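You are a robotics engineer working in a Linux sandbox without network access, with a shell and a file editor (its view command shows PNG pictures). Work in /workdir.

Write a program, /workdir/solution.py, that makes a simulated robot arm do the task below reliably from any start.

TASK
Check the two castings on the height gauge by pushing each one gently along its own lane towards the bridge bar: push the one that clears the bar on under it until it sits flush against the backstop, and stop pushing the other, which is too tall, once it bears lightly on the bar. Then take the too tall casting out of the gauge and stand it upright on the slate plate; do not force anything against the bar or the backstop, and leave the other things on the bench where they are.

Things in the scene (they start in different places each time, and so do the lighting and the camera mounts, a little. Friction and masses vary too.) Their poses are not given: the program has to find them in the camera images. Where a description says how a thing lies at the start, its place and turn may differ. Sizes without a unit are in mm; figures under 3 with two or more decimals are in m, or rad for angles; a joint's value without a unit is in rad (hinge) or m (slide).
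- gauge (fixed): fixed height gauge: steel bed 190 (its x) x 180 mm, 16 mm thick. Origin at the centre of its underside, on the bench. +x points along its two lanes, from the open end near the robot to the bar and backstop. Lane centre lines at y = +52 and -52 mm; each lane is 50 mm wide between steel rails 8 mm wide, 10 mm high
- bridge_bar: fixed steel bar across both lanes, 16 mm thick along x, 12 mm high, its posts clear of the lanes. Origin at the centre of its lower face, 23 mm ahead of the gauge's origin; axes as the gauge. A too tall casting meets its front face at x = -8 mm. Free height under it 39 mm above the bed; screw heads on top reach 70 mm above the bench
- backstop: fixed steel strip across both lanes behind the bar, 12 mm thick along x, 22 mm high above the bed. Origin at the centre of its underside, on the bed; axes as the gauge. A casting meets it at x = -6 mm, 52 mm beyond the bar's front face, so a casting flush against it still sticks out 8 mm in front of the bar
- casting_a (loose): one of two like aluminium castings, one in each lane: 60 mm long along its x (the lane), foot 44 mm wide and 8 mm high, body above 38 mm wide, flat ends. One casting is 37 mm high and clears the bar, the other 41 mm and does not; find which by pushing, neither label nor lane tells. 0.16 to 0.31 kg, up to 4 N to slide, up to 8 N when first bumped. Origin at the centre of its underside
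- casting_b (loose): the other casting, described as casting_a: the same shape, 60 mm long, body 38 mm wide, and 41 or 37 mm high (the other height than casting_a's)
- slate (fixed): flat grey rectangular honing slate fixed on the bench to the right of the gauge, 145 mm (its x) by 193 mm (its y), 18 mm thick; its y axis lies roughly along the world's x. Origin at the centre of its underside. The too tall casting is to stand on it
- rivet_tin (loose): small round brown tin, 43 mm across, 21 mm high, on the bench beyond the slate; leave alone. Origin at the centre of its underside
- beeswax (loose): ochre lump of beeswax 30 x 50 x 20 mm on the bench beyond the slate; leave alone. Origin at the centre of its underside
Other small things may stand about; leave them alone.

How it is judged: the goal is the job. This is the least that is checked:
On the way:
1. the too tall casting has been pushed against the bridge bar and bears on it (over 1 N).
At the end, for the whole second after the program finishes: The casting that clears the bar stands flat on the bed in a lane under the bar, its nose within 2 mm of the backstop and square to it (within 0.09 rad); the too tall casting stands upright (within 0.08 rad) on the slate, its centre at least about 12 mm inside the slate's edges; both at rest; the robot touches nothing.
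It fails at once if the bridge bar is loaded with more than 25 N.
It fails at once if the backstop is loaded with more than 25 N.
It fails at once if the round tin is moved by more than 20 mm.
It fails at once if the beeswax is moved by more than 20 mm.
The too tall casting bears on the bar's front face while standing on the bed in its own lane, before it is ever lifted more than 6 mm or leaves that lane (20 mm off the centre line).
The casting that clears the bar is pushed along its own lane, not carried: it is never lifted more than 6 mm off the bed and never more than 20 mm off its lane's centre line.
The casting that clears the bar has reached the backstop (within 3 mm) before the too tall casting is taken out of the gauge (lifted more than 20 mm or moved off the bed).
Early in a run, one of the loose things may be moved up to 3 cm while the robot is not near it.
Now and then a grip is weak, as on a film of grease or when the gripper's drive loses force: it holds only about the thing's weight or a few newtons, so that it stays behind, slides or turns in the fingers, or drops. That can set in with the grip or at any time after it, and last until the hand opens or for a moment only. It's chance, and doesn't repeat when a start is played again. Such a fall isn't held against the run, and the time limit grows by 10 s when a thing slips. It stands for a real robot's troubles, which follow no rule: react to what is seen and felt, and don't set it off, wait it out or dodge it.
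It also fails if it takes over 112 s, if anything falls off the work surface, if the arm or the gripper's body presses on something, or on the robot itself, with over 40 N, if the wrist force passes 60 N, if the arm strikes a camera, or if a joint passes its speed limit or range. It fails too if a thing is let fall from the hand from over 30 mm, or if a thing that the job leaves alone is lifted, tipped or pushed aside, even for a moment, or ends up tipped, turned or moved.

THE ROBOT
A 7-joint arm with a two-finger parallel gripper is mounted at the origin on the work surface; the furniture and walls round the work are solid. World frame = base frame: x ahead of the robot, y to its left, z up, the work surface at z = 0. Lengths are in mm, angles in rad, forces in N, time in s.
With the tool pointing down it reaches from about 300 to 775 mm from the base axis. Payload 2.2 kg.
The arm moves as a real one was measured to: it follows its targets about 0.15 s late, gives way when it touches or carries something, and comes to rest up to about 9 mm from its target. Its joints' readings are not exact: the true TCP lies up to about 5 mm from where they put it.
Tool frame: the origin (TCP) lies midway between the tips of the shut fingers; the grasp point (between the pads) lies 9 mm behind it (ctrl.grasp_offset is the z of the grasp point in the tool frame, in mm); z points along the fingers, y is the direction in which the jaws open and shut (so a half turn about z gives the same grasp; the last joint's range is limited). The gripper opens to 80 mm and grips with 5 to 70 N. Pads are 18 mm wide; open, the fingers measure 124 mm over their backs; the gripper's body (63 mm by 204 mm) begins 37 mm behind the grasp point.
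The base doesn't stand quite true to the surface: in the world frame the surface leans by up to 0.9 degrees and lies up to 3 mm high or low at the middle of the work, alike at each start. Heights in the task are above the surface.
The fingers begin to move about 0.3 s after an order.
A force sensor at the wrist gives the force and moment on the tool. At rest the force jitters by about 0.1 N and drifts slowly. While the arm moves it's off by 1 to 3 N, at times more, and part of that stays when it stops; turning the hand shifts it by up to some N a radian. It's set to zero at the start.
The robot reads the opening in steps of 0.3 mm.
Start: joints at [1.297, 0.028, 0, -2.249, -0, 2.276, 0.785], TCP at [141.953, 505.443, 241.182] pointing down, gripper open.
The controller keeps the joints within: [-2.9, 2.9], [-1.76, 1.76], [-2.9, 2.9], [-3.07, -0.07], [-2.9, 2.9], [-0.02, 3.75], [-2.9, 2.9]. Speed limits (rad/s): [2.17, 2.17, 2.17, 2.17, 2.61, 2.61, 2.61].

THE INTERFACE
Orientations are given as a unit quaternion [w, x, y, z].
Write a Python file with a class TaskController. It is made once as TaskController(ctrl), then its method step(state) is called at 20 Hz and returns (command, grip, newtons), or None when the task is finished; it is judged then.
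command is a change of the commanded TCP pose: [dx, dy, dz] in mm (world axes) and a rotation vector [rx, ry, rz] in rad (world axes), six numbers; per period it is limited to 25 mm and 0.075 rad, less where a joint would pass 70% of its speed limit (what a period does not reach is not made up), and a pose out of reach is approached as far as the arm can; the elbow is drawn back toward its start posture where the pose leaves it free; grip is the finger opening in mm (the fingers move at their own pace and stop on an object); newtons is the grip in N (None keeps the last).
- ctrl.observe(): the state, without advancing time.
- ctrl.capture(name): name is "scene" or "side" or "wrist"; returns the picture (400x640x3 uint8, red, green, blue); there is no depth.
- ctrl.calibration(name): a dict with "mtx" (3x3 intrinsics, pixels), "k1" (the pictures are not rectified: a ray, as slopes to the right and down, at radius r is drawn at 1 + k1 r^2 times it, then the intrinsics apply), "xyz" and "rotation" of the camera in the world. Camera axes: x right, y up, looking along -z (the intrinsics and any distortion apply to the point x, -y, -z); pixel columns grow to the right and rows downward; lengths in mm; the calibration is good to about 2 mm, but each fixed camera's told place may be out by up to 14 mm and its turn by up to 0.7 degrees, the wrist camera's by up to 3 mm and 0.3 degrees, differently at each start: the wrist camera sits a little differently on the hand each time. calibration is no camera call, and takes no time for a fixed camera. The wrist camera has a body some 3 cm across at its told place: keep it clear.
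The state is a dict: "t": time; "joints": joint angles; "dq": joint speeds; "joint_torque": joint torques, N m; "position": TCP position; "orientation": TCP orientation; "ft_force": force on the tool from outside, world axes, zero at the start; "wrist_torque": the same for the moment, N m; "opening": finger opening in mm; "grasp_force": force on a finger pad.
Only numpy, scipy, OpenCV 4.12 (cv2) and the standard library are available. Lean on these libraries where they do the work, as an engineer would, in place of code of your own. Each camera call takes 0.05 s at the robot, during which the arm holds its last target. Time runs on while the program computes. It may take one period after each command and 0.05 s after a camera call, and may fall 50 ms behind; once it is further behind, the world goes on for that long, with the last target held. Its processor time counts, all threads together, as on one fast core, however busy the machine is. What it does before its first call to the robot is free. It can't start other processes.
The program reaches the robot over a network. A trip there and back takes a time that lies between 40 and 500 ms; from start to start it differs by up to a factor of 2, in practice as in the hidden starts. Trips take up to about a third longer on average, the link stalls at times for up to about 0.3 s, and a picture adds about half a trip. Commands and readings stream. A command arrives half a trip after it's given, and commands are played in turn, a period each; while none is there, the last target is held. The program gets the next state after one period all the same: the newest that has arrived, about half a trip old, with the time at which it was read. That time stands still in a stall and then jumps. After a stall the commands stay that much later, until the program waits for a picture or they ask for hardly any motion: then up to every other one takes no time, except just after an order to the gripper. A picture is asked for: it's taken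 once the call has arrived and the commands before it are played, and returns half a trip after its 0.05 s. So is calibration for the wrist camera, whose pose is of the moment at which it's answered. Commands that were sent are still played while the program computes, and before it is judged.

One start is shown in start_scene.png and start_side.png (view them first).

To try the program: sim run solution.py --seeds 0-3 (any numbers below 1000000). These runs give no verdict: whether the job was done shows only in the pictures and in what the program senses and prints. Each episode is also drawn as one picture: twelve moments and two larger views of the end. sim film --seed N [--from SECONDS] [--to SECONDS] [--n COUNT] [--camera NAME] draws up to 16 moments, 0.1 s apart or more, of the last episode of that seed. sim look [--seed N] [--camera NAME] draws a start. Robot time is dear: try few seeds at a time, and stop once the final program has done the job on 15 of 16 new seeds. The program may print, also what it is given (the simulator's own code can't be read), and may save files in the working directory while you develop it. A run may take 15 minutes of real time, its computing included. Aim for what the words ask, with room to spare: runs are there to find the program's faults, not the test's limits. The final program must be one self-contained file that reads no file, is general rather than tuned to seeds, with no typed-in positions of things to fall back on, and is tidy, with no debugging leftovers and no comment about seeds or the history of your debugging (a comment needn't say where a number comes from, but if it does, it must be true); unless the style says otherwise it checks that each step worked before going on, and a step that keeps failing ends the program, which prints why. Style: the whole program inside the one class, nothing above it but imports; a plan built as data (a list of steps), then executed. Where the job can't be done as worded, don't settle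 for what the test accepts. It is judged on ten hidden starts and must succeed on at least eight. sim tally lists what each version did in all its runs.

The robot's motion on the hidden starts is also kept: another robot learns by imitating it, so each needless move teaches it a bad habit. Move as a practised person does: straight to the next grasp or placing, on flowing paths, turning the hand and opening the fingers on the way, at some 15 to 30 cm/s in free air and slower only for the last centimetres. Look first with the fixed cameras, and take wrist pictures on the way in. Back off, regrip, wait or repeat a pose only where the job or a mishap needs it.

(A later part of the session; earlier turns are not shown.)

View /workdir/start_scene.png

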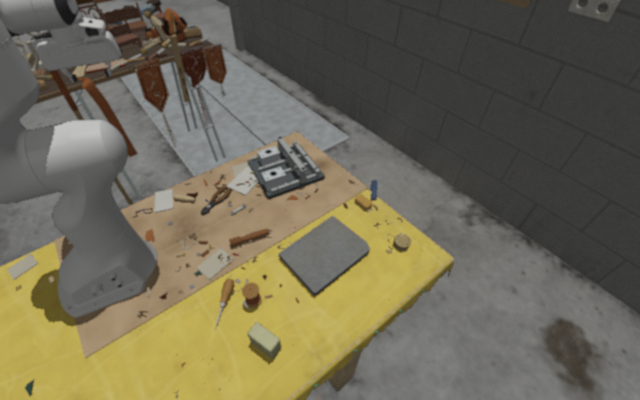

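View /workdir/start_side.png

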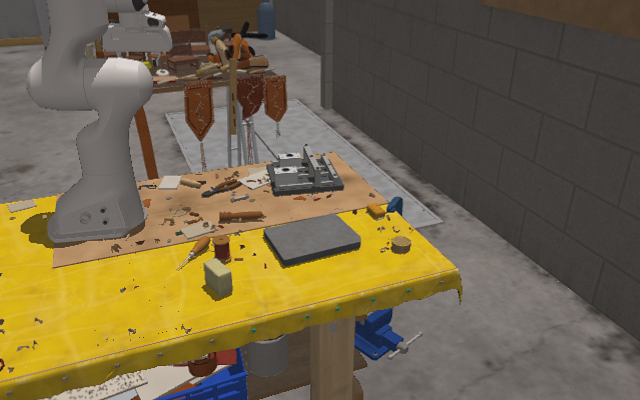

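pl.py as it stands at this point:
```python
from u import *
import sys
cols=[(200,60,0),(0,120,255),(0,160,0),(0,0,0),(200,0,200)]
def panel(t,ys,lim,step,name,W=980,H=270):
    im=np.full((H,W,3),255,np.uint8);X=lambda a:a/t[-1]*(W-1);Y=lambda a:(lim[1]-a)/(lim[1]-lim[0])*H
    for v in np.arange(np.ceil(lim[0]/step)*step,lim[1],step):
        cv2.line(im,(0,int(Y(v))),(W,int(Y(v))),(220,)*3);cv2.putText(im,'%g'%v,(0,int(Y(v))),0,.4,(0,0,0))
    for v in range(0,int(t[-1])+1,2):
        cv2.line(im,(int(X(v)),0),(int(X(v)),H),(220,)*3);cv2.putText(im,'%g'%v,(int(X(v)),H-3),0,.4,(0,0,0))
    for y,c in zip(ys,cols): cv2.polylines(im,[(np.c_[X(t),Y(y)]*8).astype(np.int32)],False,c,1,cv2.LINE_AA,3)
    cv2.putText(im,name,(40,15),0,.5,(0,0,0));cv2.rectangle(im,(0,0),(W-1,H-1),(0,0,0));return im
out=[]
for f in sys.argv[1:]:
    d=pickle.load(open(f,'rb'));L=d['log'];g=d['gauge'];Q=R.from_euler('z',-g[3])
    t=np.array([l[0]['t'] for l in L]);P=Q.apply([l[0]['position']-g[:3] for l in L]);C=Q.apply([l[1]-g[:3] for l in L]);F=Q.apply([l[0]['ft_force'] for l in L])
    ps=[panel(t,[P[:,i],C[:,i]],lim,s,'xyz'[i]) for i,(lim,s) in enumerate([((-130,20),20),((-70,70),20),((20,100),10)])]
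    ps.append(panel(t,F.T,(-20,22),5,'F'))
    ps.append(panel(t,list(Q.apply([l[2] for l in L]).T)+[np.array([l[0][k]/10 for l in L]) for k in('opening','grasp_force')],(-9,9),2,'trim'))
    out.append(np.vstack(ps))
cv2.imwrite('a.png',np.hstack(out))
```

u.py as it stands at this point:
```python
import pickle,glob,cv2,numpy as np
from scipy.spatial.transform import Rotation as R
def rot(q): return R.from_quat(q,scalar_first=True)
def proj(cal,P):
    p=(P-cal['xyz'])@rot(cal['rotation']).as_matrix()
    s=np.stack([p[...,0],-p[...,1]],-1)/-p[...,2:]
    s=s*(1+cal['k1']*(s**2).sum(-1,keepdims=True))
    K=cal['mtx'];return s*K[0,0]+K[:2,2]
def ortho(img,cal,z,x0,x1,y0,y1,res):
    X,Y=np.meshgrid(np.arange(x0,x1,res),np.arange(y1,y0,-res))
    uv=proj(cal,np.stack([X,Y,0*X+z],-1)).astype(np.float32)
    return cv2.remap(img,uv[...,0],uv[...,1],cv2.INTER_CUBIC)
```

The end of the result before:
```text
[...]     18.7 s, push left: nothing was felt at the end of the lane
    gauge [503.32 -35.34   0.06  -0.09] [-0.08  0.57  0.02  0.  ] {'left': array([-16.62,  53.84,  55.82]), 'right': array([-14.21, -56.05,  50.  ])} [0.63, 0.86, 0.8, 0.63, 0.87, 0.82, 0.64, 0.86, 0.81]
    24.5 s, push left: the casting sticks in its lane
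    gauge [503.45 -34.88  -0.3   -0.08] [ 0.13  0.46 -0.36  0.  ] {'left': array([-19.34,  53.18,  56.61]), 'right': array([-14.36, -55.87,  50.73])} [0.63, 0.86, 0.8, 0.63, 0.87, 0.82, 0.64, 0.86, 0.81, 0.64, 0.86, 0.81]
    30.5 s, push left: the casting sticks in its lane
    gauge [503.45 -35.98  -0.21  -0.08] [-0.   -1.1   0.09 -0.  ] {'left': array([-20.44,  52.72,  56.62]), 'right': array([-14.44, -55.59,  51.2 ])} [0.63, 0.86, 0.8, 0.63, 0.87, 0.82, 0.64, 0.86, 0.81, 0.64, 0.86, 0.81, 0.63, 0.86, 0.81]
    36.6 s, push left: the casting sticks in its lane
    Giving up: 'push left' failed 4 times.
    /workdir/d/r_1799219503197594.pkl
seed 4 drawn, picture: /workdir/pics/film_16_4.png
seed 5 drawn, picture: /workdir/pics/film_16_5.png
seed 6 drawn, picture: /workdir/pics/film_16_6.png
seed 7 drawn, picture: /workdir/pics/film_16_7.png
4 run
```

```bash
cd /workdir; python3 pl.py d/r_1799219491683090.pkl d/r_1799219503197594.pkl; sim film --seed 7 --from 8.5 --to 19 --n 12 --camera wrist
```

View /workdir/a.png

```text
picture: /workdir/pics/part_0_7.png
```

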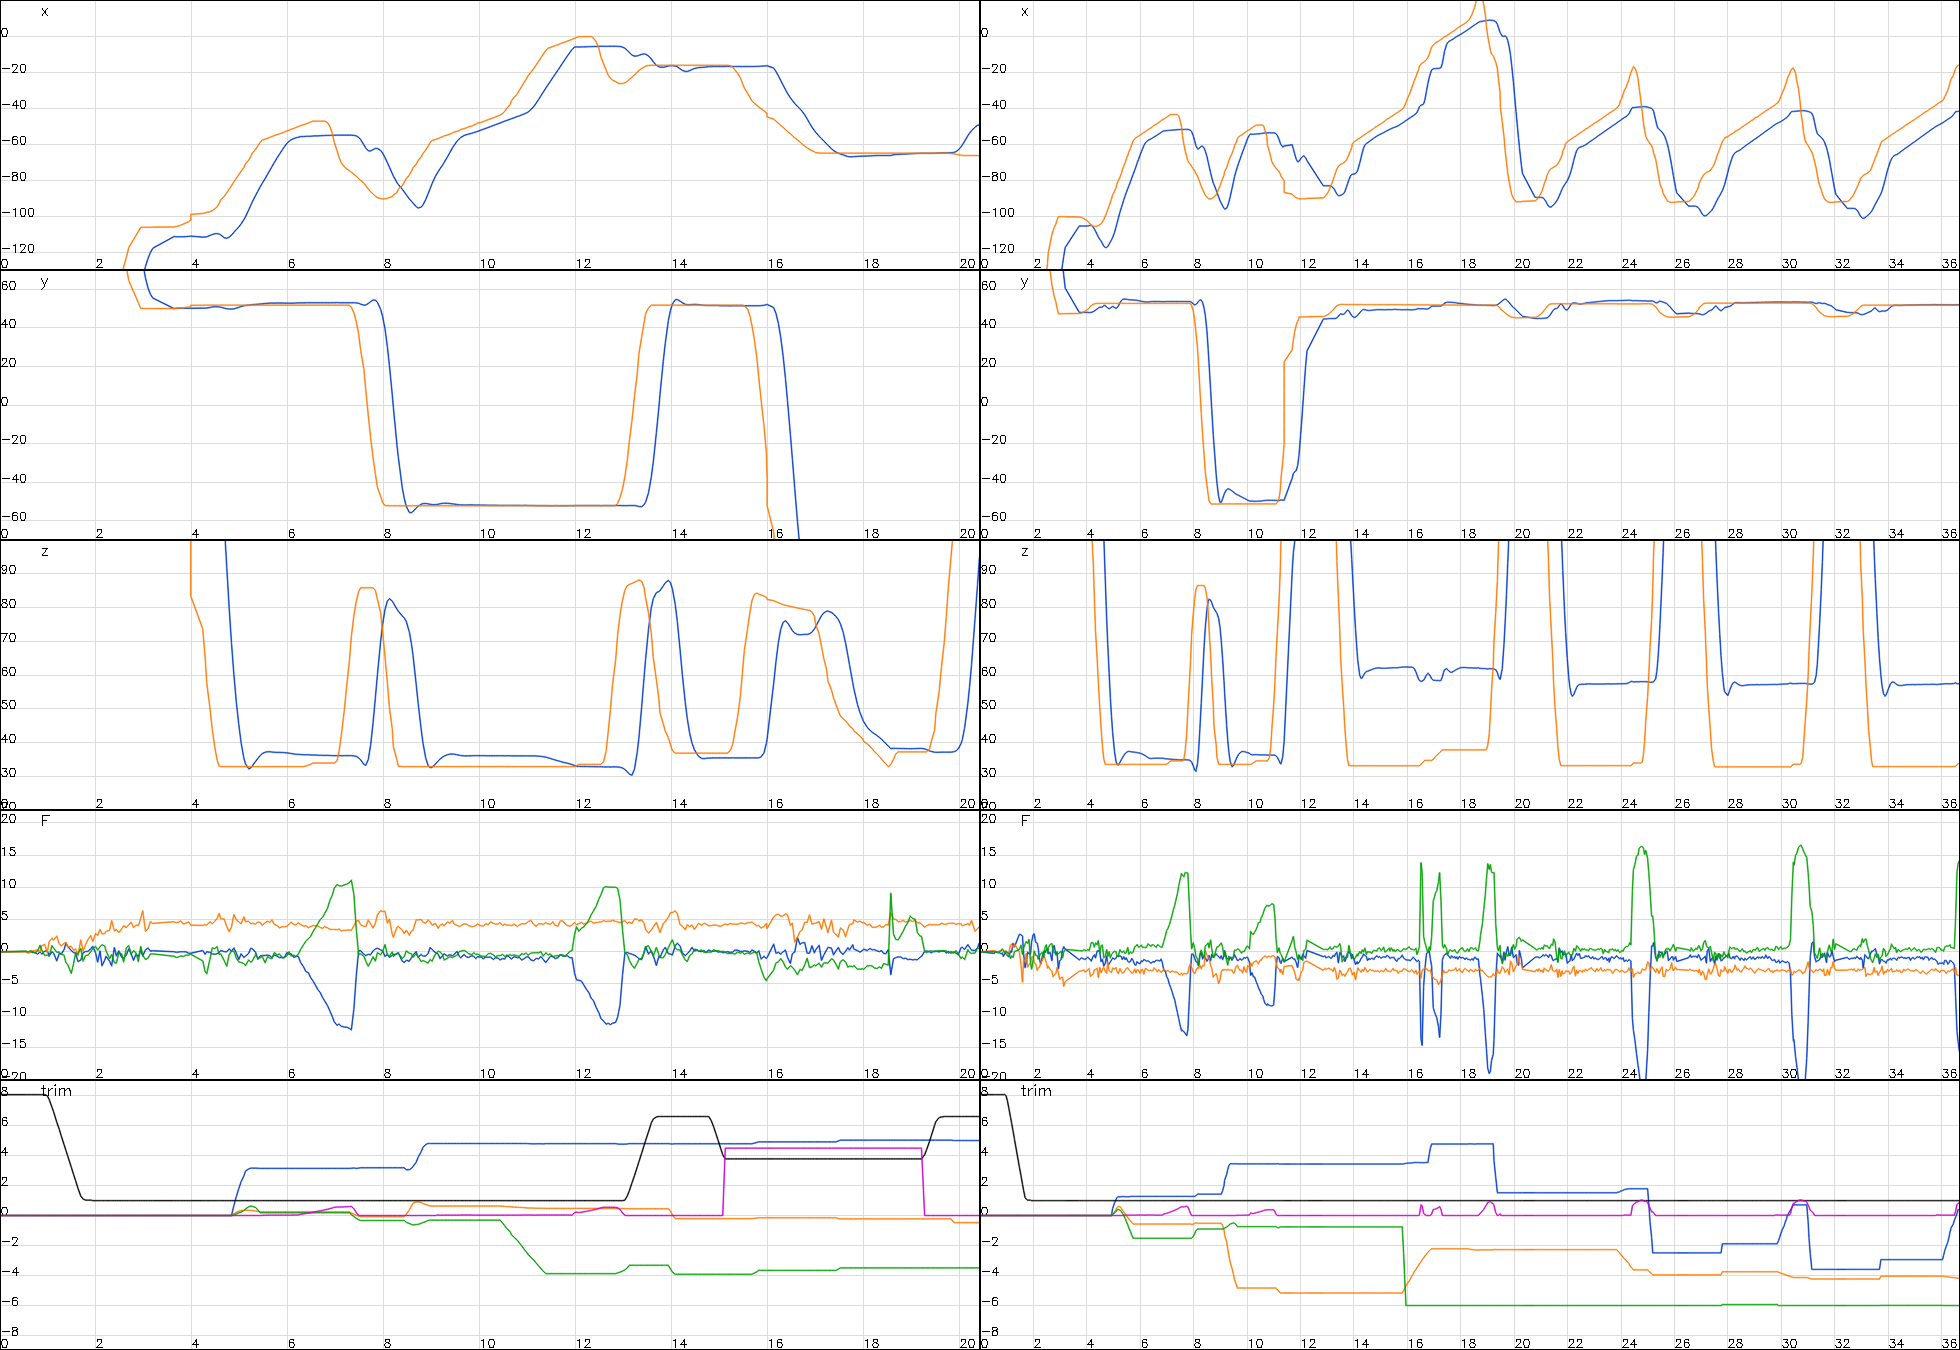

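```bash
cd /workdir; cat > v2.py <<'E'
from u import *
np.set_printoptions(precision=1,suppress=True,linewidth=200)
d=pickle.load(open('d/r_1799219503197594.pkl','rb'));g=d['gauge'];Q=R.from_euler('z',-g[3])
for l in d['log']:
    s=l[0]
    if 8.7<s['t']<14.3: print('%.2f'%s['t'],Q.apply(l[1]-g[:3]),Q.apply(s['position']-g[:3]),Q.apply(s['ft_force']),np.round(np.abs(s['dq']).max(),2),np.abs(s['dq']).argmax(),(rot(s['orientation'])*R.from_quat(l[4]).inv()).as_rotvec()*100)
cv2.imwrite('a.png',np.hstack([cv2.resize(p[2]['image'][0:300,180:600],None,fx=2.3,fy=2.3,interpolation=cv2.INTER_CUBIC) for p in d['pics'][1:3]])[...,::-1])
E
python3 v2.py
```

View /workdir/a.png

View /workdir/pics/part_0_7.png

```text
8.72 [-89.6 -51.1  51.4] [-81.3 -15.2  80.3] [-0.9 -3.9 -0.8] 1.47 0 [-0.5  0.4 -2. ]
8.74 [-89.  -51.1  44.9] [-82.3 -20.4  79.8] [-0.7 -3.7 -0.9] 1.45 0 [-0.5  0.5 -2. ]
8.82 [-88.1 -51.1  39.5] [-85.3 -35.5  78.8] [-0.3 -3.4  0.4] 1.08 0 [-0.4  0.9 -1.9]
8.86 [-86.8 -51.1  35.6] [-86.6 -40.4  78.4] [-0.5 -3.8  0.8] 0.84 0 [-0.5  1.1 -1.9]
8.92 [-85.  -51.1  33.7] [-89.2 -47.1  76.9] [-0.8 -4.9  0.8] 0.38 0 [-0.5  1.5 -1.8]
8.97 [-83.  -51.1  33.7] [-91.2 -50.2  74.3] [-1.  -4.3  1.2] 0.2 1 [-0.5  1.9 -1.7]
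9.02 [-81.  -51.1  33.7] [-92.6 -50.1  70.3] [-0.6 -3.1  1.4] 0.33 1 [-0.3  2.1 -1.4]
9.07 [-79.  -51.1  33.7] [-94.1 -48.4  64.8] [-1.2 -2.7  0.7] 0.43 1 [ 0.   2.2 -1.1]
9.12 [-77.  -51.1  33.7] [-95.4 -46.3  58.3] [-0.6 -2.8 -0.7] 0.5 1 [ 0.4  2.3 -1. ]
9.14 [-75.  -51.1  33.7] [-95.9 -45.4  55. ] [ 0.2 -2.7  0. ] 0.52 1 [ 0.6  2.3 -0.9]
9.22 [-73.  -51.1  33.7] [-95.4 -43.6  45.3] [-0.9 -2.8 -1.3] 0.5 1 [ 1.   2.4 -0.8]
9.26 [-71.  -51.1  33.7] [-94.1 -43.3  40.8] [-1.1 -2.7 -2. ] 0.44 1 [ 1.1  2.4 -0.7]
9.30 [-69.  -51.1  33.7] [-92.  -43.4  37.3] [-1.3 -2.8 -0.7] 0.35 1 [ 1.2  2.3 -0.7]
9.35 [-67.  -51.1  33.7] [-89.  -43.7  34.5] [-0.8 -2.8 -0.9] 0.24 1 [ 1.2  2.2 -0.7]
9.42 [-65.  -51.1  33.7] [-84.5 -44.4  33. ] [-1.3 -2.8 -0.9] 0.19 3 [ 1.1  1.9 -0.7]
9.47 [-63.  -51.1  33.7] [-81.  -44.9  33.2] [-0.9 -3.3 -0.9] 0.15 3 [ 1.1  1.5 -0.7]
9.51 [-61.  -51.1  33.7] [-78.2 -45.3  33.9] [-0.4 -3.2  0.2] 0.12 3 [ 1.   1.1 -0.7]
9.57 [-59.  -51.1  33.7] [-74.9 -45.9  35.1] [-0.9 -2.3  0.2] 0.09 3 [ 0.8  0.6 -0.7]
9.62 [-57.  -51.1  33.7] [-72.5 -46.3  36. ] [-1.3 -2.1  0.5] 0.08 3 [ 0.8  0.2 -0.7]
9.67 [-55.8 -51.1  33.7] [-70.4 -46.7  36.6] [-1.3 -2.6  0.4] 0.09 3 [ 0.7 -0.1 -0.7]
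9.72 [-55.3 -51.1  33.7] [-68.3 -47.   37.1] [-1.1 -2.9  0.1] 0.09 3 [ 0.6 -0.4 -0.7]
9.78 [-54.8 -51.1  33.7] [-65.9 -47.4  37.4] [-1.3 -2.9 -0.2] 0.1 3 [ 0.5 -0.7 -0.7]
9.82 [-54.3 -51.1  33.7] [-64.1 -47.7  37.5] [-1.2 -3.3  0.1] 0.1 3 [ 0.5 -0.9 -0.7]
9.87 [-53.8 -51.1  33.7] [-62.1 -48.1  37.4] [-0.9 -2.3  0. ] 0.11 3 [ 0.5 -1.1 -0.7]
9.92 [-53.3 -51.1  33.7] [-60.1 -48.5  37.3] [-1.  -3.   0.4] 0.12 3 [ 0.4 -1.2 -0.7]
9.97 [-52.8 -51.1  33.7] [-58.1 -48.9  37.2] [-0.8 -3.2  0.8] 0.12 3 [ 0.4 -1.2 -0.7]
10.01 [-52.3 -51.1  33.7] [-56.5 -49.2  37.1] [-0.9 -2.1  0.9] 0.11 3 [ 0.3 -1.3 -0.7]
10.07 [-51.8 -51.1  33.7] [-54.7 -49.5  36.9] [-1.7 -2.5  0.5] 0.07 3 [ 0.3 -1.3 -0.7]
10.12 [-51.3 -51.1  33.7] [-54.3 -49.6  36.6] [-3.6 -1.7  3.2] 0.03 5 [ 0.3 -1.2 -0.7]
10.17 [-50.8 -51.1  33.8] [-54.4 -49.6  36.5] [-3.2 -2.2  2.8] 0.01 6 [ 0.3 -1.1 -0.7]
10.22 [-50.3 -51.1  34.1] [-54.4 -49.7  36.5] [-3.9 -1.6  2.7] 0.01 6 [ 0.3 -1.1 -0.6]
10.27 [-49.8 -51.1  34.4] [-54.3 -49.7  36.5] [-3.9 -1.5  3.1] 0.01 5 [ 0.3 -1.1 -0.6]
10.32 [-49.3 -51.1  34.7] [-54.2 -49.7  36.5] [-4.7 -1.4  3.5] 0.02 5 [ 0.3 -1.1 -0.6]
10.37 [-49.3 -51.1  34.7] [-54.2 -49.7  36.5] [-5.1 -1.6  4. ] 0.02 5 [ 0.3 -1.  -0.6]
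10.40 [-49.3 -51.1  34.7] [-54.1 -49.6  36.5] [-5.5 -1.9  4.5] 0.02 5 [ 0.3 -1.  -0.6]
10.47 [-49.3 -51.1  34.7] [-54.  -49.6  36.5] [-6.2 -1.2  4.6] 0.02 5 [ 0.3 -0.9 -0.6]
10.51 [-49.3 -51.1  34.7] [-53.9 -49.5  36.5] [-6.5 -1.3  5.3] 0.02 5 [ 0.3 -0.9 -0.6]
10.57 [-49.3 -51.1  34.7] [-53.8 -49.4  36.5] [-6.9 -0.9  5.8] 0.02 5 [ 0.3 -0.8 -0.5]
10.61 [-50.  -51.1  34.7] [-53.7 -49.3  36.5] [-7.4 -0.8  6.3] 0.02 5 [ 0.3 -0.8 -0.5]
10.65 [-52.1 -51.1  34.7] [-53.6 -49.3  36.4] [-8.  -0.7  6.8] 0.02 5 [ 0.3 -0.7 -0.5]
10.72 [-55.6 -51.1  34.7] [-53.6 -49.2  36.4] [-8.3 -0.9  7.2] 0.02 4 [ 0.3 -0.7 -0.5]
10.74 [-60.2 -51.1  34.7] [-53.5 -49.2  36.4] [-8.1 -0.8  7.2] 0.02 4 [ 0.3 -0.7 -0.5]
10.82 [-63.9 -51.1  35.6] [-53.5 -49.2  36.4] [-8.3 -0.7  7.2] 0.01 4 [ 0.3 -0.7 -0.5]
10.87 [-67.1 -51.1  38.8] [-53.5 -49.2  36.4] [-8.4 -0.8  7.4] 0.02 4 [ 0.3 -0.7 -0.5]
10.91 [-69.6 -51.1  44.3] [-53.6 -49.2  36.4] [-8.4 -0.7  7.5] 0.01 4 [ 0.3 -0.7 -0.5]
10.97 [-71.3 -51.1  51.1] [-53.6 -49.2  36.4] [-8.3 -0.6  7.4] 0.01 6 [ 0.3 -0.7 -0.5]
11.03 [-72.4 -51.1  58.3] [-53.7 -49.2  36.3] [-5.5 -0.8  5.3] 0.02 6 [ 0.3 -0.7 -0.5]
11.07 [-73.2 -51.   65.5] [-54.1 -49.2  36.2] [-2.4 -1.6  2. ] 0.03 4 [ 0.3 -0.6 -0.5]
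11.12 [-74.1 -50.3  73.1] [-55.1 -49.3  35.7] [-0.7 -2.4 -0.1] 0.05 3 [ 0.3 -0.4 -0.6]
11.18 [-75.2 -48.2  81.7] [-57.1 -49.3  34.8] [-0.9 -2.6  0.6] 0.07 3 [ 0.3 -0.1 -0.6]
11.22 [-76.4 -44.1  91. ] [-59.2 -49.1  33.9] [-1.7 -3.2 -0.2] 0.09 3 [ 0.4  0.3 -0.6]
11.25 [-77.6 -37.7 100.7] [-60.1 -49.   33.8] [-1.8 -2.7 -0.4] 0.09 3 [ 0.4  0.4 -0.6]
11.32 [-79.  -29.1 110.2] [-61.3 -49.1  36. ] [-1.  -3.5 -1.1] 0.21 1 [ 0.4  0.2 -0.6]
11.37 [-80.3 -19.9 120.1] [-60.9 -49.1  40.4] [-1.5 -2.3 -1.6] 0.33 1 [ 0.3 -0.5 -0.7]
11.37 [-81.7 -10.7 129.9] [-60.9 -49.1  40.4] [-1.5 -2.3 -1.6] 0.33 1 [ 0.3 -0.5 -0.7]
11.37 [-83.1  -1.6 139.7] [-60.9 -49.1  40.4] [-1.5 -2.3 -1.6] 0.33 1 [ 0.3 -0.5 -0.7]
11.37 [-84.4   7.4 149.3] [-60.9 -49.1  40.4] [-1.5 -2.3 -1.6] 0.33 1 [ 0.3 -0.5 -0.7]
11.37 [-85.6  15.5 158. ] [-60.9 -49.1  40.4] [-1.5 -2.3 -1.6] 0.33 1 [ 0.3 -0.5 -0.7]
11.37 [-86.7  22.6 165.7] [-60.9 -49.1  40.4] [-1.5 -2.3 -1.6] 0.33 1 [ 0.3 -0.5 -0.7]
11.67 [-87.6  28.8 172.3] [-60.1 -37.7  90.4] [-0.8 -2.1  1.7] 0.62 1 [ 0.3 -2.3 -0. ]
11.72 [-88.4  34.  177.9] [-62.5 -35.3  96.4] [-1.1 -2.6  2.4] 0.46 1 [ 0.1 -2.1  0.1]
11.77 [-89.   38.3 182.5] [-65.4 -34.3  99.8] [-1.1 -3.2  0.8] 0.28 1 [-0.  -1.8  0.1]
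11.82 [-89.5  41.5 186. ] [-68.  -33.9 101.2] [-1.6 -4.2 -0. ] 0.17 1 [-0.1 -1.6  0.1]
11.88 [-89.9  43.7 188.2] [-69.6 -31.2 102.9] [-2.4 -4.4 -1.2] 0.26 4 [ 0.  -1.3 -0. ]
11.92 [-90.   44.8 189.4] [-69.5 -26.8 105.5] [-1.2 -4.2 -0.5] 0.38 2 [ 0.3 -1.3  0.1]
11.93 [-90.2  45.9 190.7] [-69.3 -25.7 106.2] [-0.5 -4.4 -0.8] 0.4 2 [ 0.3 -1.3  0.1]
12.02 [-90.2  45.9 190.7] [-67.4 -10.4 118.3] [-1.2 -3.1 -1.1] 0.59 1 [ 0.6 -1.4  1.1]
12.07 [-90.2  45.9 190.7] [-66.6  -0.5 127.7] [-0.4 -2.8 -1.3] 0.71 1 [ 0.6 -1.5  1.6]
12.11 [-90.2  45.9 190.7] [-66.4   7.9 136.4] [-0.6 -1.6  0.2] 0.76 1 [ 0.6 -1.5  2. ]
12.18 [-90.2  45.9 190.7] [-67.3  20.4 150.7] [-1.  -1.5  0.4] 0.77 1 [ 0.4 -1.5  2.4]
12.22 [-89.9  46.  189.3] [-69.   28.2 160.6] [ 0.2 -1.5  1.8] 0.72 1 [ 0.2 -1.5  2.5]
12.83 [-89.7  46.1 187.8] [-82.9  44.8 187.7] [-0.7 -2.9  0.4] 0.02 2 [-0.8 -0.8  1.5]
12.90 [-89.   46.3 184.2] [-82.9  44.8 187.7] [-0.6 -2.6  0.4] 0.01 0 [-0.7 -0.8  1.5]
12.93 [-88.2  46.6 179.2] [-82.9  44.9 187.7] [-0.9 -2.7  0.4] 0.01 0 [-0.7 -0.8  1.5]
12.99 [-87.   47.  172.9] [-82.9  45.  187.7] [-0.8 -2.6  0.3] 0.0 0 [-0.7 -0.8  1.5]
13.05 [-85.7  47.5 165. ] [-83.   45.  187.7] [-0.8 -2.5  0.5] 0.01 6 [-0.7 -0.8  1.5]
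13.09 [-84.   48.1 155.8] [-83.   45.1 187.6] [-0.9 -2.7  0.8] 0.01 6 [-0.7 -0.8  1.5]
13.14 [-82.1  48.7 145.1] [-83.3  45.1 187.4] [-1.  -2.7  0.4] 0.02 6 [-0.7 -0.8  1.5]
13.20 [-80.   49.5 133.1] [-83.9  45.  186.8] [-0.6 -3.   0.5] 0.03 6 [-0.6 -0.6  1.4]
13.25 [-77.6  50.3 119.7] [-85.   45.1 185.5] [-0.7 -2.4  0.9] 0.05 1 [-0.6 -0.3  1.3]
13.30 [-75.3  51.1 106.3] [-86.4  45.1 183. ] [-0.2 -3.1  0.8] 0.13 1 [-0.4  0.3  1.1]
13.34 [-73.5  51.7  94. ] [-87.6  45.4 179.9] [-0.1 -4.2  0.7] 0.23 1 [-0.4  0.9  1.1]
13.40 [-72.2  52.1  83.1] [-88.4  46.3 174. ] [-1.7 -4.1  0.9] 0.42 4 [-0.5  1.3  1.1]
13.45 [-71.4  52.3  73.5] [-88.4  47.2 167.2] [-0.1 -2.9  1.3] 0.73 4 [-0.8  1.6  1.1]
13.48 [-70.9  52.4  65.1] [-88.3  47.5 161.7] [-0.2 -3.   0.8] 1.01 4 [-1.   1.7  1.2]
13.54 [-70.6  52.4  57.7] [-87.9  47.3 150.5] [-0.8 -3.7 -1.5] 1.44 4 [-1.7  1.8  1.3]
13.60 [-70.3  52.4  50.5] [-87.2  47.2 138.8] [-0.6 -3.5 -1.1] 1.66 4 [-2.1  2.   1.3]
13.64 [-69.6  52.4  44.1] [-86.2  47.8 131.1] [-1.5 -3.8 -1.2] 1.74 4 [-2.2  2.1  1.3]
13.70 [-68.7  52.4  38.9] [-83.9  48.9 121.7] [-0.9 -3.4 -0.7] 1.8 4 [-2.2  2.1  1.4]
13.74 [-67.4  52.4  35.1] [-81.9  49.4 115.9] [-0.2 -3.1 -0.8] 1.83 4 [-2.1  2.   1.3]
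13.79 [-65.6  52.3  33.3] [-79.7  49.1 109.3] [ 0.  -2.6  1. ] 1.84 4 [-2.1  1.8  1.2]
13.85 [-63.6  52.3  33.2] [-77.6  47.7 101.6] [-0.3 -2.5 -0.1] 1.7 4 [-2.   1.6  0.9]
13.90 [-61.7  52.3  33.2] [-76.7  46.6  94.4] [-1.1 -3.2 -0.4] 1.49 4 [-1.9  1.5  0.6]
13.93 [-59.7  52.3  33.2] [-76.5  46.1  90.7] [-0.4 -3.6 -0.8] 1.36 4 [-1.7  1.5  0.5]
13.99 [-58.5  52.3  33.2] [-76.4  45.7  80.8] [-1.2 -3.2 -1.2] 1.1 2 [-1.4  1.6  0.2]
14.04 [-58.   52.3  33.2] [-76.2  45.9  73.8] [-1.9 -4.3 -0.9] 0.98 2 [-1.2  1.7 -0. ]
14.10 [-57.5  52.3  33.2] [-75.   46.5  66.9] [-1.5 -3.  -0.4] 0.72 0 [-1.   1.9 -0.2]
14.12 [-57.   52.3  33.2] [-74.2  46.8  64.5] [-1.9 -2.5 -0.6] 0.61 0 [-1.   2.  -0.2]
14.20 [-56.5  52.3  33.2] [-70.3  48.1  60. ] [-1.5 -3.   0. ] 0.29 0 [-1.2  2.  -0. ]
14.25 [-56.   52.3  33.2] [-67.2  48.9  59.1] [-1.  -3.1 -0.2] 0.18 3 [-1.4  1.8  0.3]
14.29 [-55.5  52.3  33.2] [-64.6  49.5  59.3] [-0.8 -2.7  0.3] 0.13 3 [-1.5  1.6  0.4]
```

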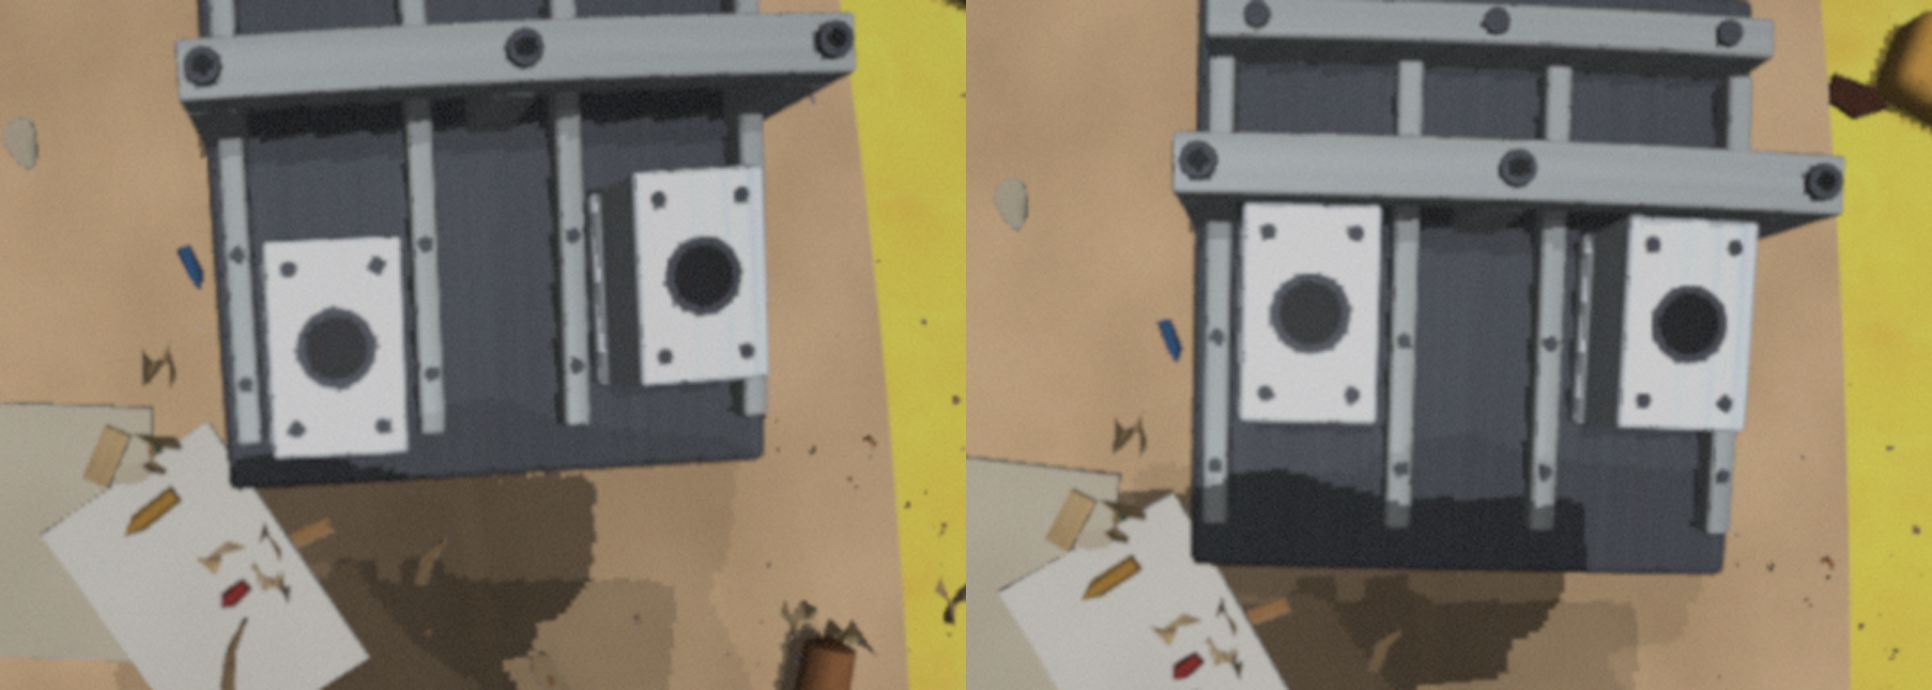

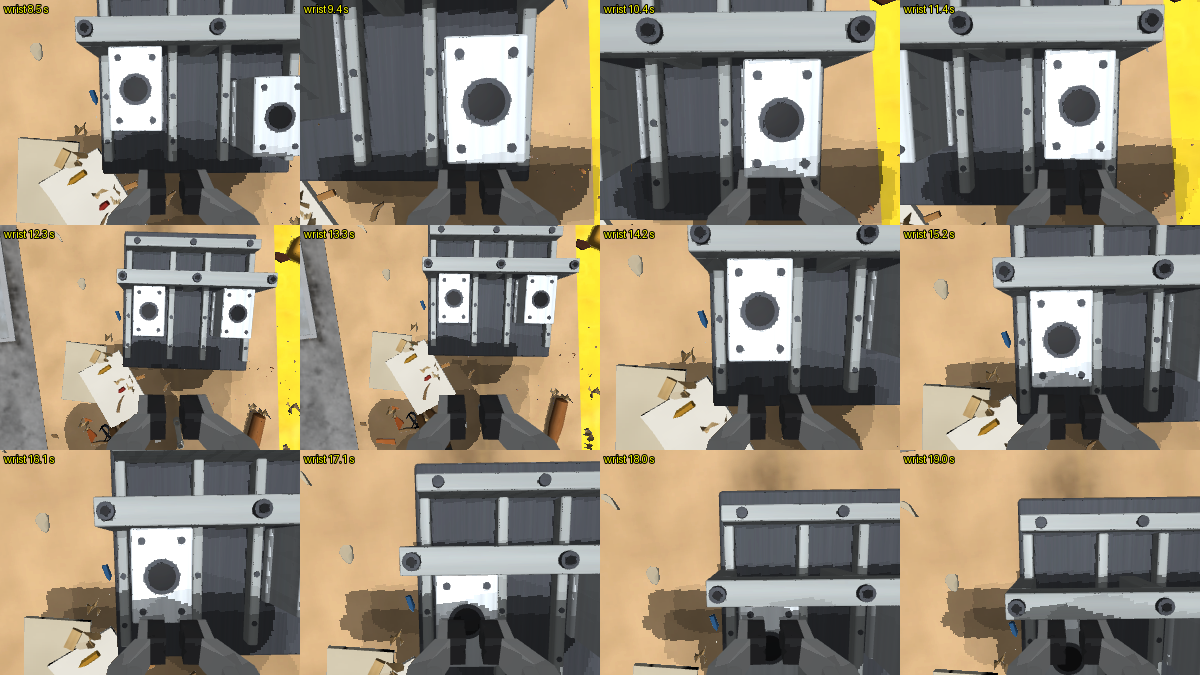

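```bash
cd /workdir; cat > v2.py <<'E'
from u import *
np.set_printoptions(precision=2,suppress=True,linewidth=200)
for f in sorted(glob.glob('d/r_*')):
    d=pickle.load(open(f,'rb'));print(f)
    for l in d['log'][60:330:15]: print('%.1f'%l[0]['t'],l[0]['position'],l[0]['joints'])
fs=sorted(glob.glob('d/q_*.pkl'));o=[]
for f,(x,y) in zip(fs[1:3],[(0,0),(0,0)]):
    log,pics=pickle.load(open(f,'rb'));im=pics[2][1][0:130,200:640]
    o.append(cv2.resize((255*(im/255.)**.5).astype(np.uint8),None,fx=4,fy=4,interpolation=cv2.INTER_CUBIC))
cv2.imwrite('a.png',np.vstack(o)[...,::-1])
E
python3 v2.py; sim film --seed 7 --from 9.4 --to 10.5 --n 4 --camera wrist
```

View /workdir/a.png

```text
d/r_1799219491683090.pkl
3.9 [420.28  24.41 190.08] [ 0.36 -0.25 -0.34 -2.78 -0.38  2.76  1.32]
4.6 [421.25  24.83 120.71] [ 0.31 -0.   -0.3  -2.79 -0.36  3.01  1.3 ]
5.4 [445.62  23.3   31.5 ] [ 0.27  0.38 -0.25 -2.67 -0.3   3.28  1.27]
6.1 [474.7   20.24  32.8 ] [ 0.19  0.41 -0.18 -2.59 -0.25  3.26  1.2 ]
6.9 [476.46  20.24  32.33] [ 0.19  0.41 -0.16 -2.59 -0.2   3.25  1.16]
7.6 [469.26  20.03  29.49] [ 0.19  0.41 -0.15 -2.6  -0.16  3.24  1.13]
8.4 [434.79 -71.08  73.73] [-0.16  0.21 -0.02 -2.73 -0.11  3.17  0.85]
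9.1 [443.4  -80.89  30.76] [-0.24  0.38  0.03 -2.67 -0.09  3.28  0.8 ]
9.9 [464.84 -83.99  32.29] [-0.23  0.4   0.03 -2.61 -0.08  3.27  0.79]
10.6 [472.21 -85.13  32.25] [-0.23  0.41  0.03 -2.59 -0.07  3.26  0.78]
11.4 [489.23 -87.45  31.85] [-0.22  0.44  0.03 -2.53 -0.06  3.23  0.78]
12.1 [512.05 -90.22  29.09] [-0.22  0.47  0.03 -2.46 -0.05  3.19  0.78]
12.9 [512.35 -90.29  28.92] [-0.22  0.47  0.03 -2.45 -0.05  3.18  0.77]
13.6 [506.71 -67.    78.76] [-0.17  0.31  0.03 -2.46 -0.04  2.91  0.79]
14.4 [512.01  14.7   38.99] [-0.01  0.43  0.04 -2.33 -0.04  2.75  0.96]
15.1 [514.24  13.87  31.63] [-0.01  0.46  0.03 -2.31 -0.04  2.75  0.96]
15.9 [514.42  13.91  31.92] [-0.01  0.46  0.03 -2.31 -0.04  2.75  0.96]
16.6 [478.19 -94.44  68.19] [-0.15  0.31 -0.04 -2.43 -0.01  2.73  0.75]
d/r_1799219492402573.pkl
4.0 [427.27   4.35 190.12] [ 0.37 -0.23 -0.4  -2.77 -0.32  2.77  1.15]
4.8 [409.01  16.9   81.73] [ 0.29  0.12 -0.27 -2.82 -0.16  3.16  1.06]
5.6 [437.24  13.93  36.11] [ 0.17  0.35 -0.15 -2.71 -0.13  3.31  1.03]
6.3 [467.2   10.79  34.15] [ 0.13  0.39 -0.11 -2.63 -0.11  3.28  1.  ]
7.0 [479.31   9.77  32.51] [ 0.12  0.41 -0.1  -2.59 -0.09  3.26  0.99]
7.8 [486.78   9.11  32.47] [ 0.11  0.42 -0.09 -2.56 -0.07  3.24  0.97]
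8.6 [505.89   7.38  32.56] [ 0.1   0.45 -0.08 -2.5  -0.06  3.21  0.96]
9.3 [527.31   5.82  31.89] [ 0.09  0.48 -0.07 -2.44 -0.06  3.17  0.95]
10.1 [530.44   5.61  31.71] [ 0.08  0.48 -0.07 -2.42 -0.05  3.15  0.94]
10.8 [521.34   5.45  27.87] [ 0.08  0.48 -0.07 -2.44 -0.05  3.15  0.94]
11.6 [442.15 -66.32  71.87] [-0.19  0.22  0.04 -2.7  -0.    3.14  0.72]
12.3 [418.65 -87.9   30.21] [-0.38  0.35  0.15 -2.73  0.01  3.31  0.61]
13.0 [451.64 -92.9   33.93] [-0.35  0.39  0.13 -2.65  0.01  3.29  0.61]
13.8 [468.91 -94.41  32.78] [-0.32  0.41  0.11 -2.59  0.01  3.25  0.61]
14.6 [467.51 -94.18  31.76] [-0.32  0.41  0.11 -2.59  0.01  3.25  0.61]
15.3 [458.21 -92.52  27.9 ] [-0.32  0.41  0.11 -2.61  0.01  3.25  0.61]
16.1 [510.9  -95.85  38.07] [-0.22  0.44  0.03 -2.32  0.01  2.79  0.65]
16.8 [510.52 -96.45  35.16] [-0.21  0.45  0.02 -2.32  0.01  2.79  0.65]
d/r_1799219499247999.pkl
4.0 [377.54  23.67 189.65] [ 0.39 -0.39 -0.41 -2.91 -0.45  2.74  1.26]
4.8 [377.61  14.67  69.99] [ 0.37  0.13 -0.43 -2.89 -0.46  3.25  1.26]
5.5 [409.67  15.19  38.19] [ 0.27  0.32 -0.31 -2.78 -0.42  3.37  1.24]
6.3 [420.53  14.93  38.1 ] [ 0.2   0.33 -0.23 -2.76 -0.33  3.35  1.16]
7.0 [428.09  14.45  38.09] [ 0.17  0.33 -0.18 -2.74 -0.26  3.34  1.1 ]
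7.8 [447.82  12.3   37.22] [ 0.13  0.36 -0.13 -2.69 -0.21  3.31  1.05]
8.5 [470.15  10.82  34.24] [ 0.09  0.39 -0.1  -2.62 -0.17  3.27  1.01]
9.3 [473.3   10.78  34.02] [ 0.09  0.4  -0.08 -2.6  -0.14  3.26  0.99]
10.1 [463.97   9.89  30.07] [ 0.09  0.39 -0.08 -2.62 -0.11  3.25  0.96]
10.8 [406.06 -52.93  76.57] [-0.3   0.14  0.15 -2.82 -0.07  3.19  0.75]
11.6 [388.98 -75.61  32.62] [-0.41  0.31  0.18 -2.82 -0.02  3.35  0.61]
12.2 [415.49 -82.43  35.93] [-0.39  0.34  0.16 -2.76 -0.02  3.34  0.61]
13.0 [415.42 -82.58  35.54] [-0.38  0.34  0.15 -2.76 -0.03  3.34  0.61]
13.8 [407.45 -82.09  32.18] [-0.38  0.34  0.15 -2.77 -0.02  3.34  0.61]
14.5 [461.76 -83.38  43.96] [-0.24  0.34  0.05 -2.51 -0.03  2.88  0.65]
15.3 [460.41 -89.44  38.93] [-0.23  0.36  0.03 -2.49 -0.03  2.86  0.65]
16.1 [460.59 -89.64  48.45] [-0.23  0.33  0.03 -2.5  -0.03  2.84  0.65]
16.8 [ 422.23 -196.73   82.88] [-0.38  0.22 -0.05 -2.53 -0.    2.77  0.41]
d/r_1799219503197594.pkl
4.0 [402.58  21.   189.92] [ 0.38 -0.31 -0.39 -2.84 -0.43  2.76  1.31]
4.7 [390.9   24.81  76.98] [ 0.35  0.12 -0.39 -2.85 -0.56  3.19  1.41]
5.5 [421.59  26.18  36.98] [ 0.34  0.34 -0.36 -2.74 -0.5   3.34  1.39]
6.2 [449.76  22.38  35.75] [ 0.22  0.37 -0.23 -2.66 -0.4   3.3   1.29]
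7.0 [455.88  22.11  35.08] [ 0.19  0.38 -0.19 -2.65 -0.32  3.29  1.22]
7.7 [456.53  22.08  34.79] [ 0.18  0.38 -0.17 -2.65 -0.25  3.28  1.16]
8.5 [440.42   8.48  79.18] [ 0.17  0.19 -0.18 -2.75 -0.19  3.2   1.07]
9.2 [404.69 -71.4   45.11] [-0.3   0.27  0.08 -2.79 -0.12  3.29  0.78]
10.0 [441.47 -79.77  36.99] [-0.28  0.36  0.06 -2.69 -0.11  3.3   0.76]
10.7 [445.93 -80.45  36.21] [-0.28  0.37  0.06 -2.67 -0.1   3.29  0.75]
11.4 [438.63 -79.77  40.18] [-0.28  0.34  0.07 -2.7  -0.09  3.29  0.74]
12.2 [437.06  -2.02 160.43] [-0.31 -0.11  0.33 -2.78  0.09  2.94  0.78]
13.5 [419.85  18.55 150.31] [-0.27 -0.12  0.33 -2.81 -0.05  2.93  0.97]
14.3 [443.2   18.76  59.06] [-0.02  0.27 -0.08 -2.64 -0.85  3.15  1.63]
15.1 [454.1   18.04  61.94] [ 0.01  0.28 -0.09 -2.63 -0.72  3.15  1.53]
15.8 [459.66  17.55  62.28] [ 0.03  0.28 -0.09 -2.63 -0.6   3.15  1.43]
16.5 [469.82  17.17  58.14] [ 0.05  0.31 -0.09 -2.61 -0.48  3.15  1.33]
17.3 [492.98  17.09  59.42] [ 0.05  0.34 -0.07 -2.55 -0.38  3.15  1.24]
picture: /workdir/pics/part_1_7.png
```

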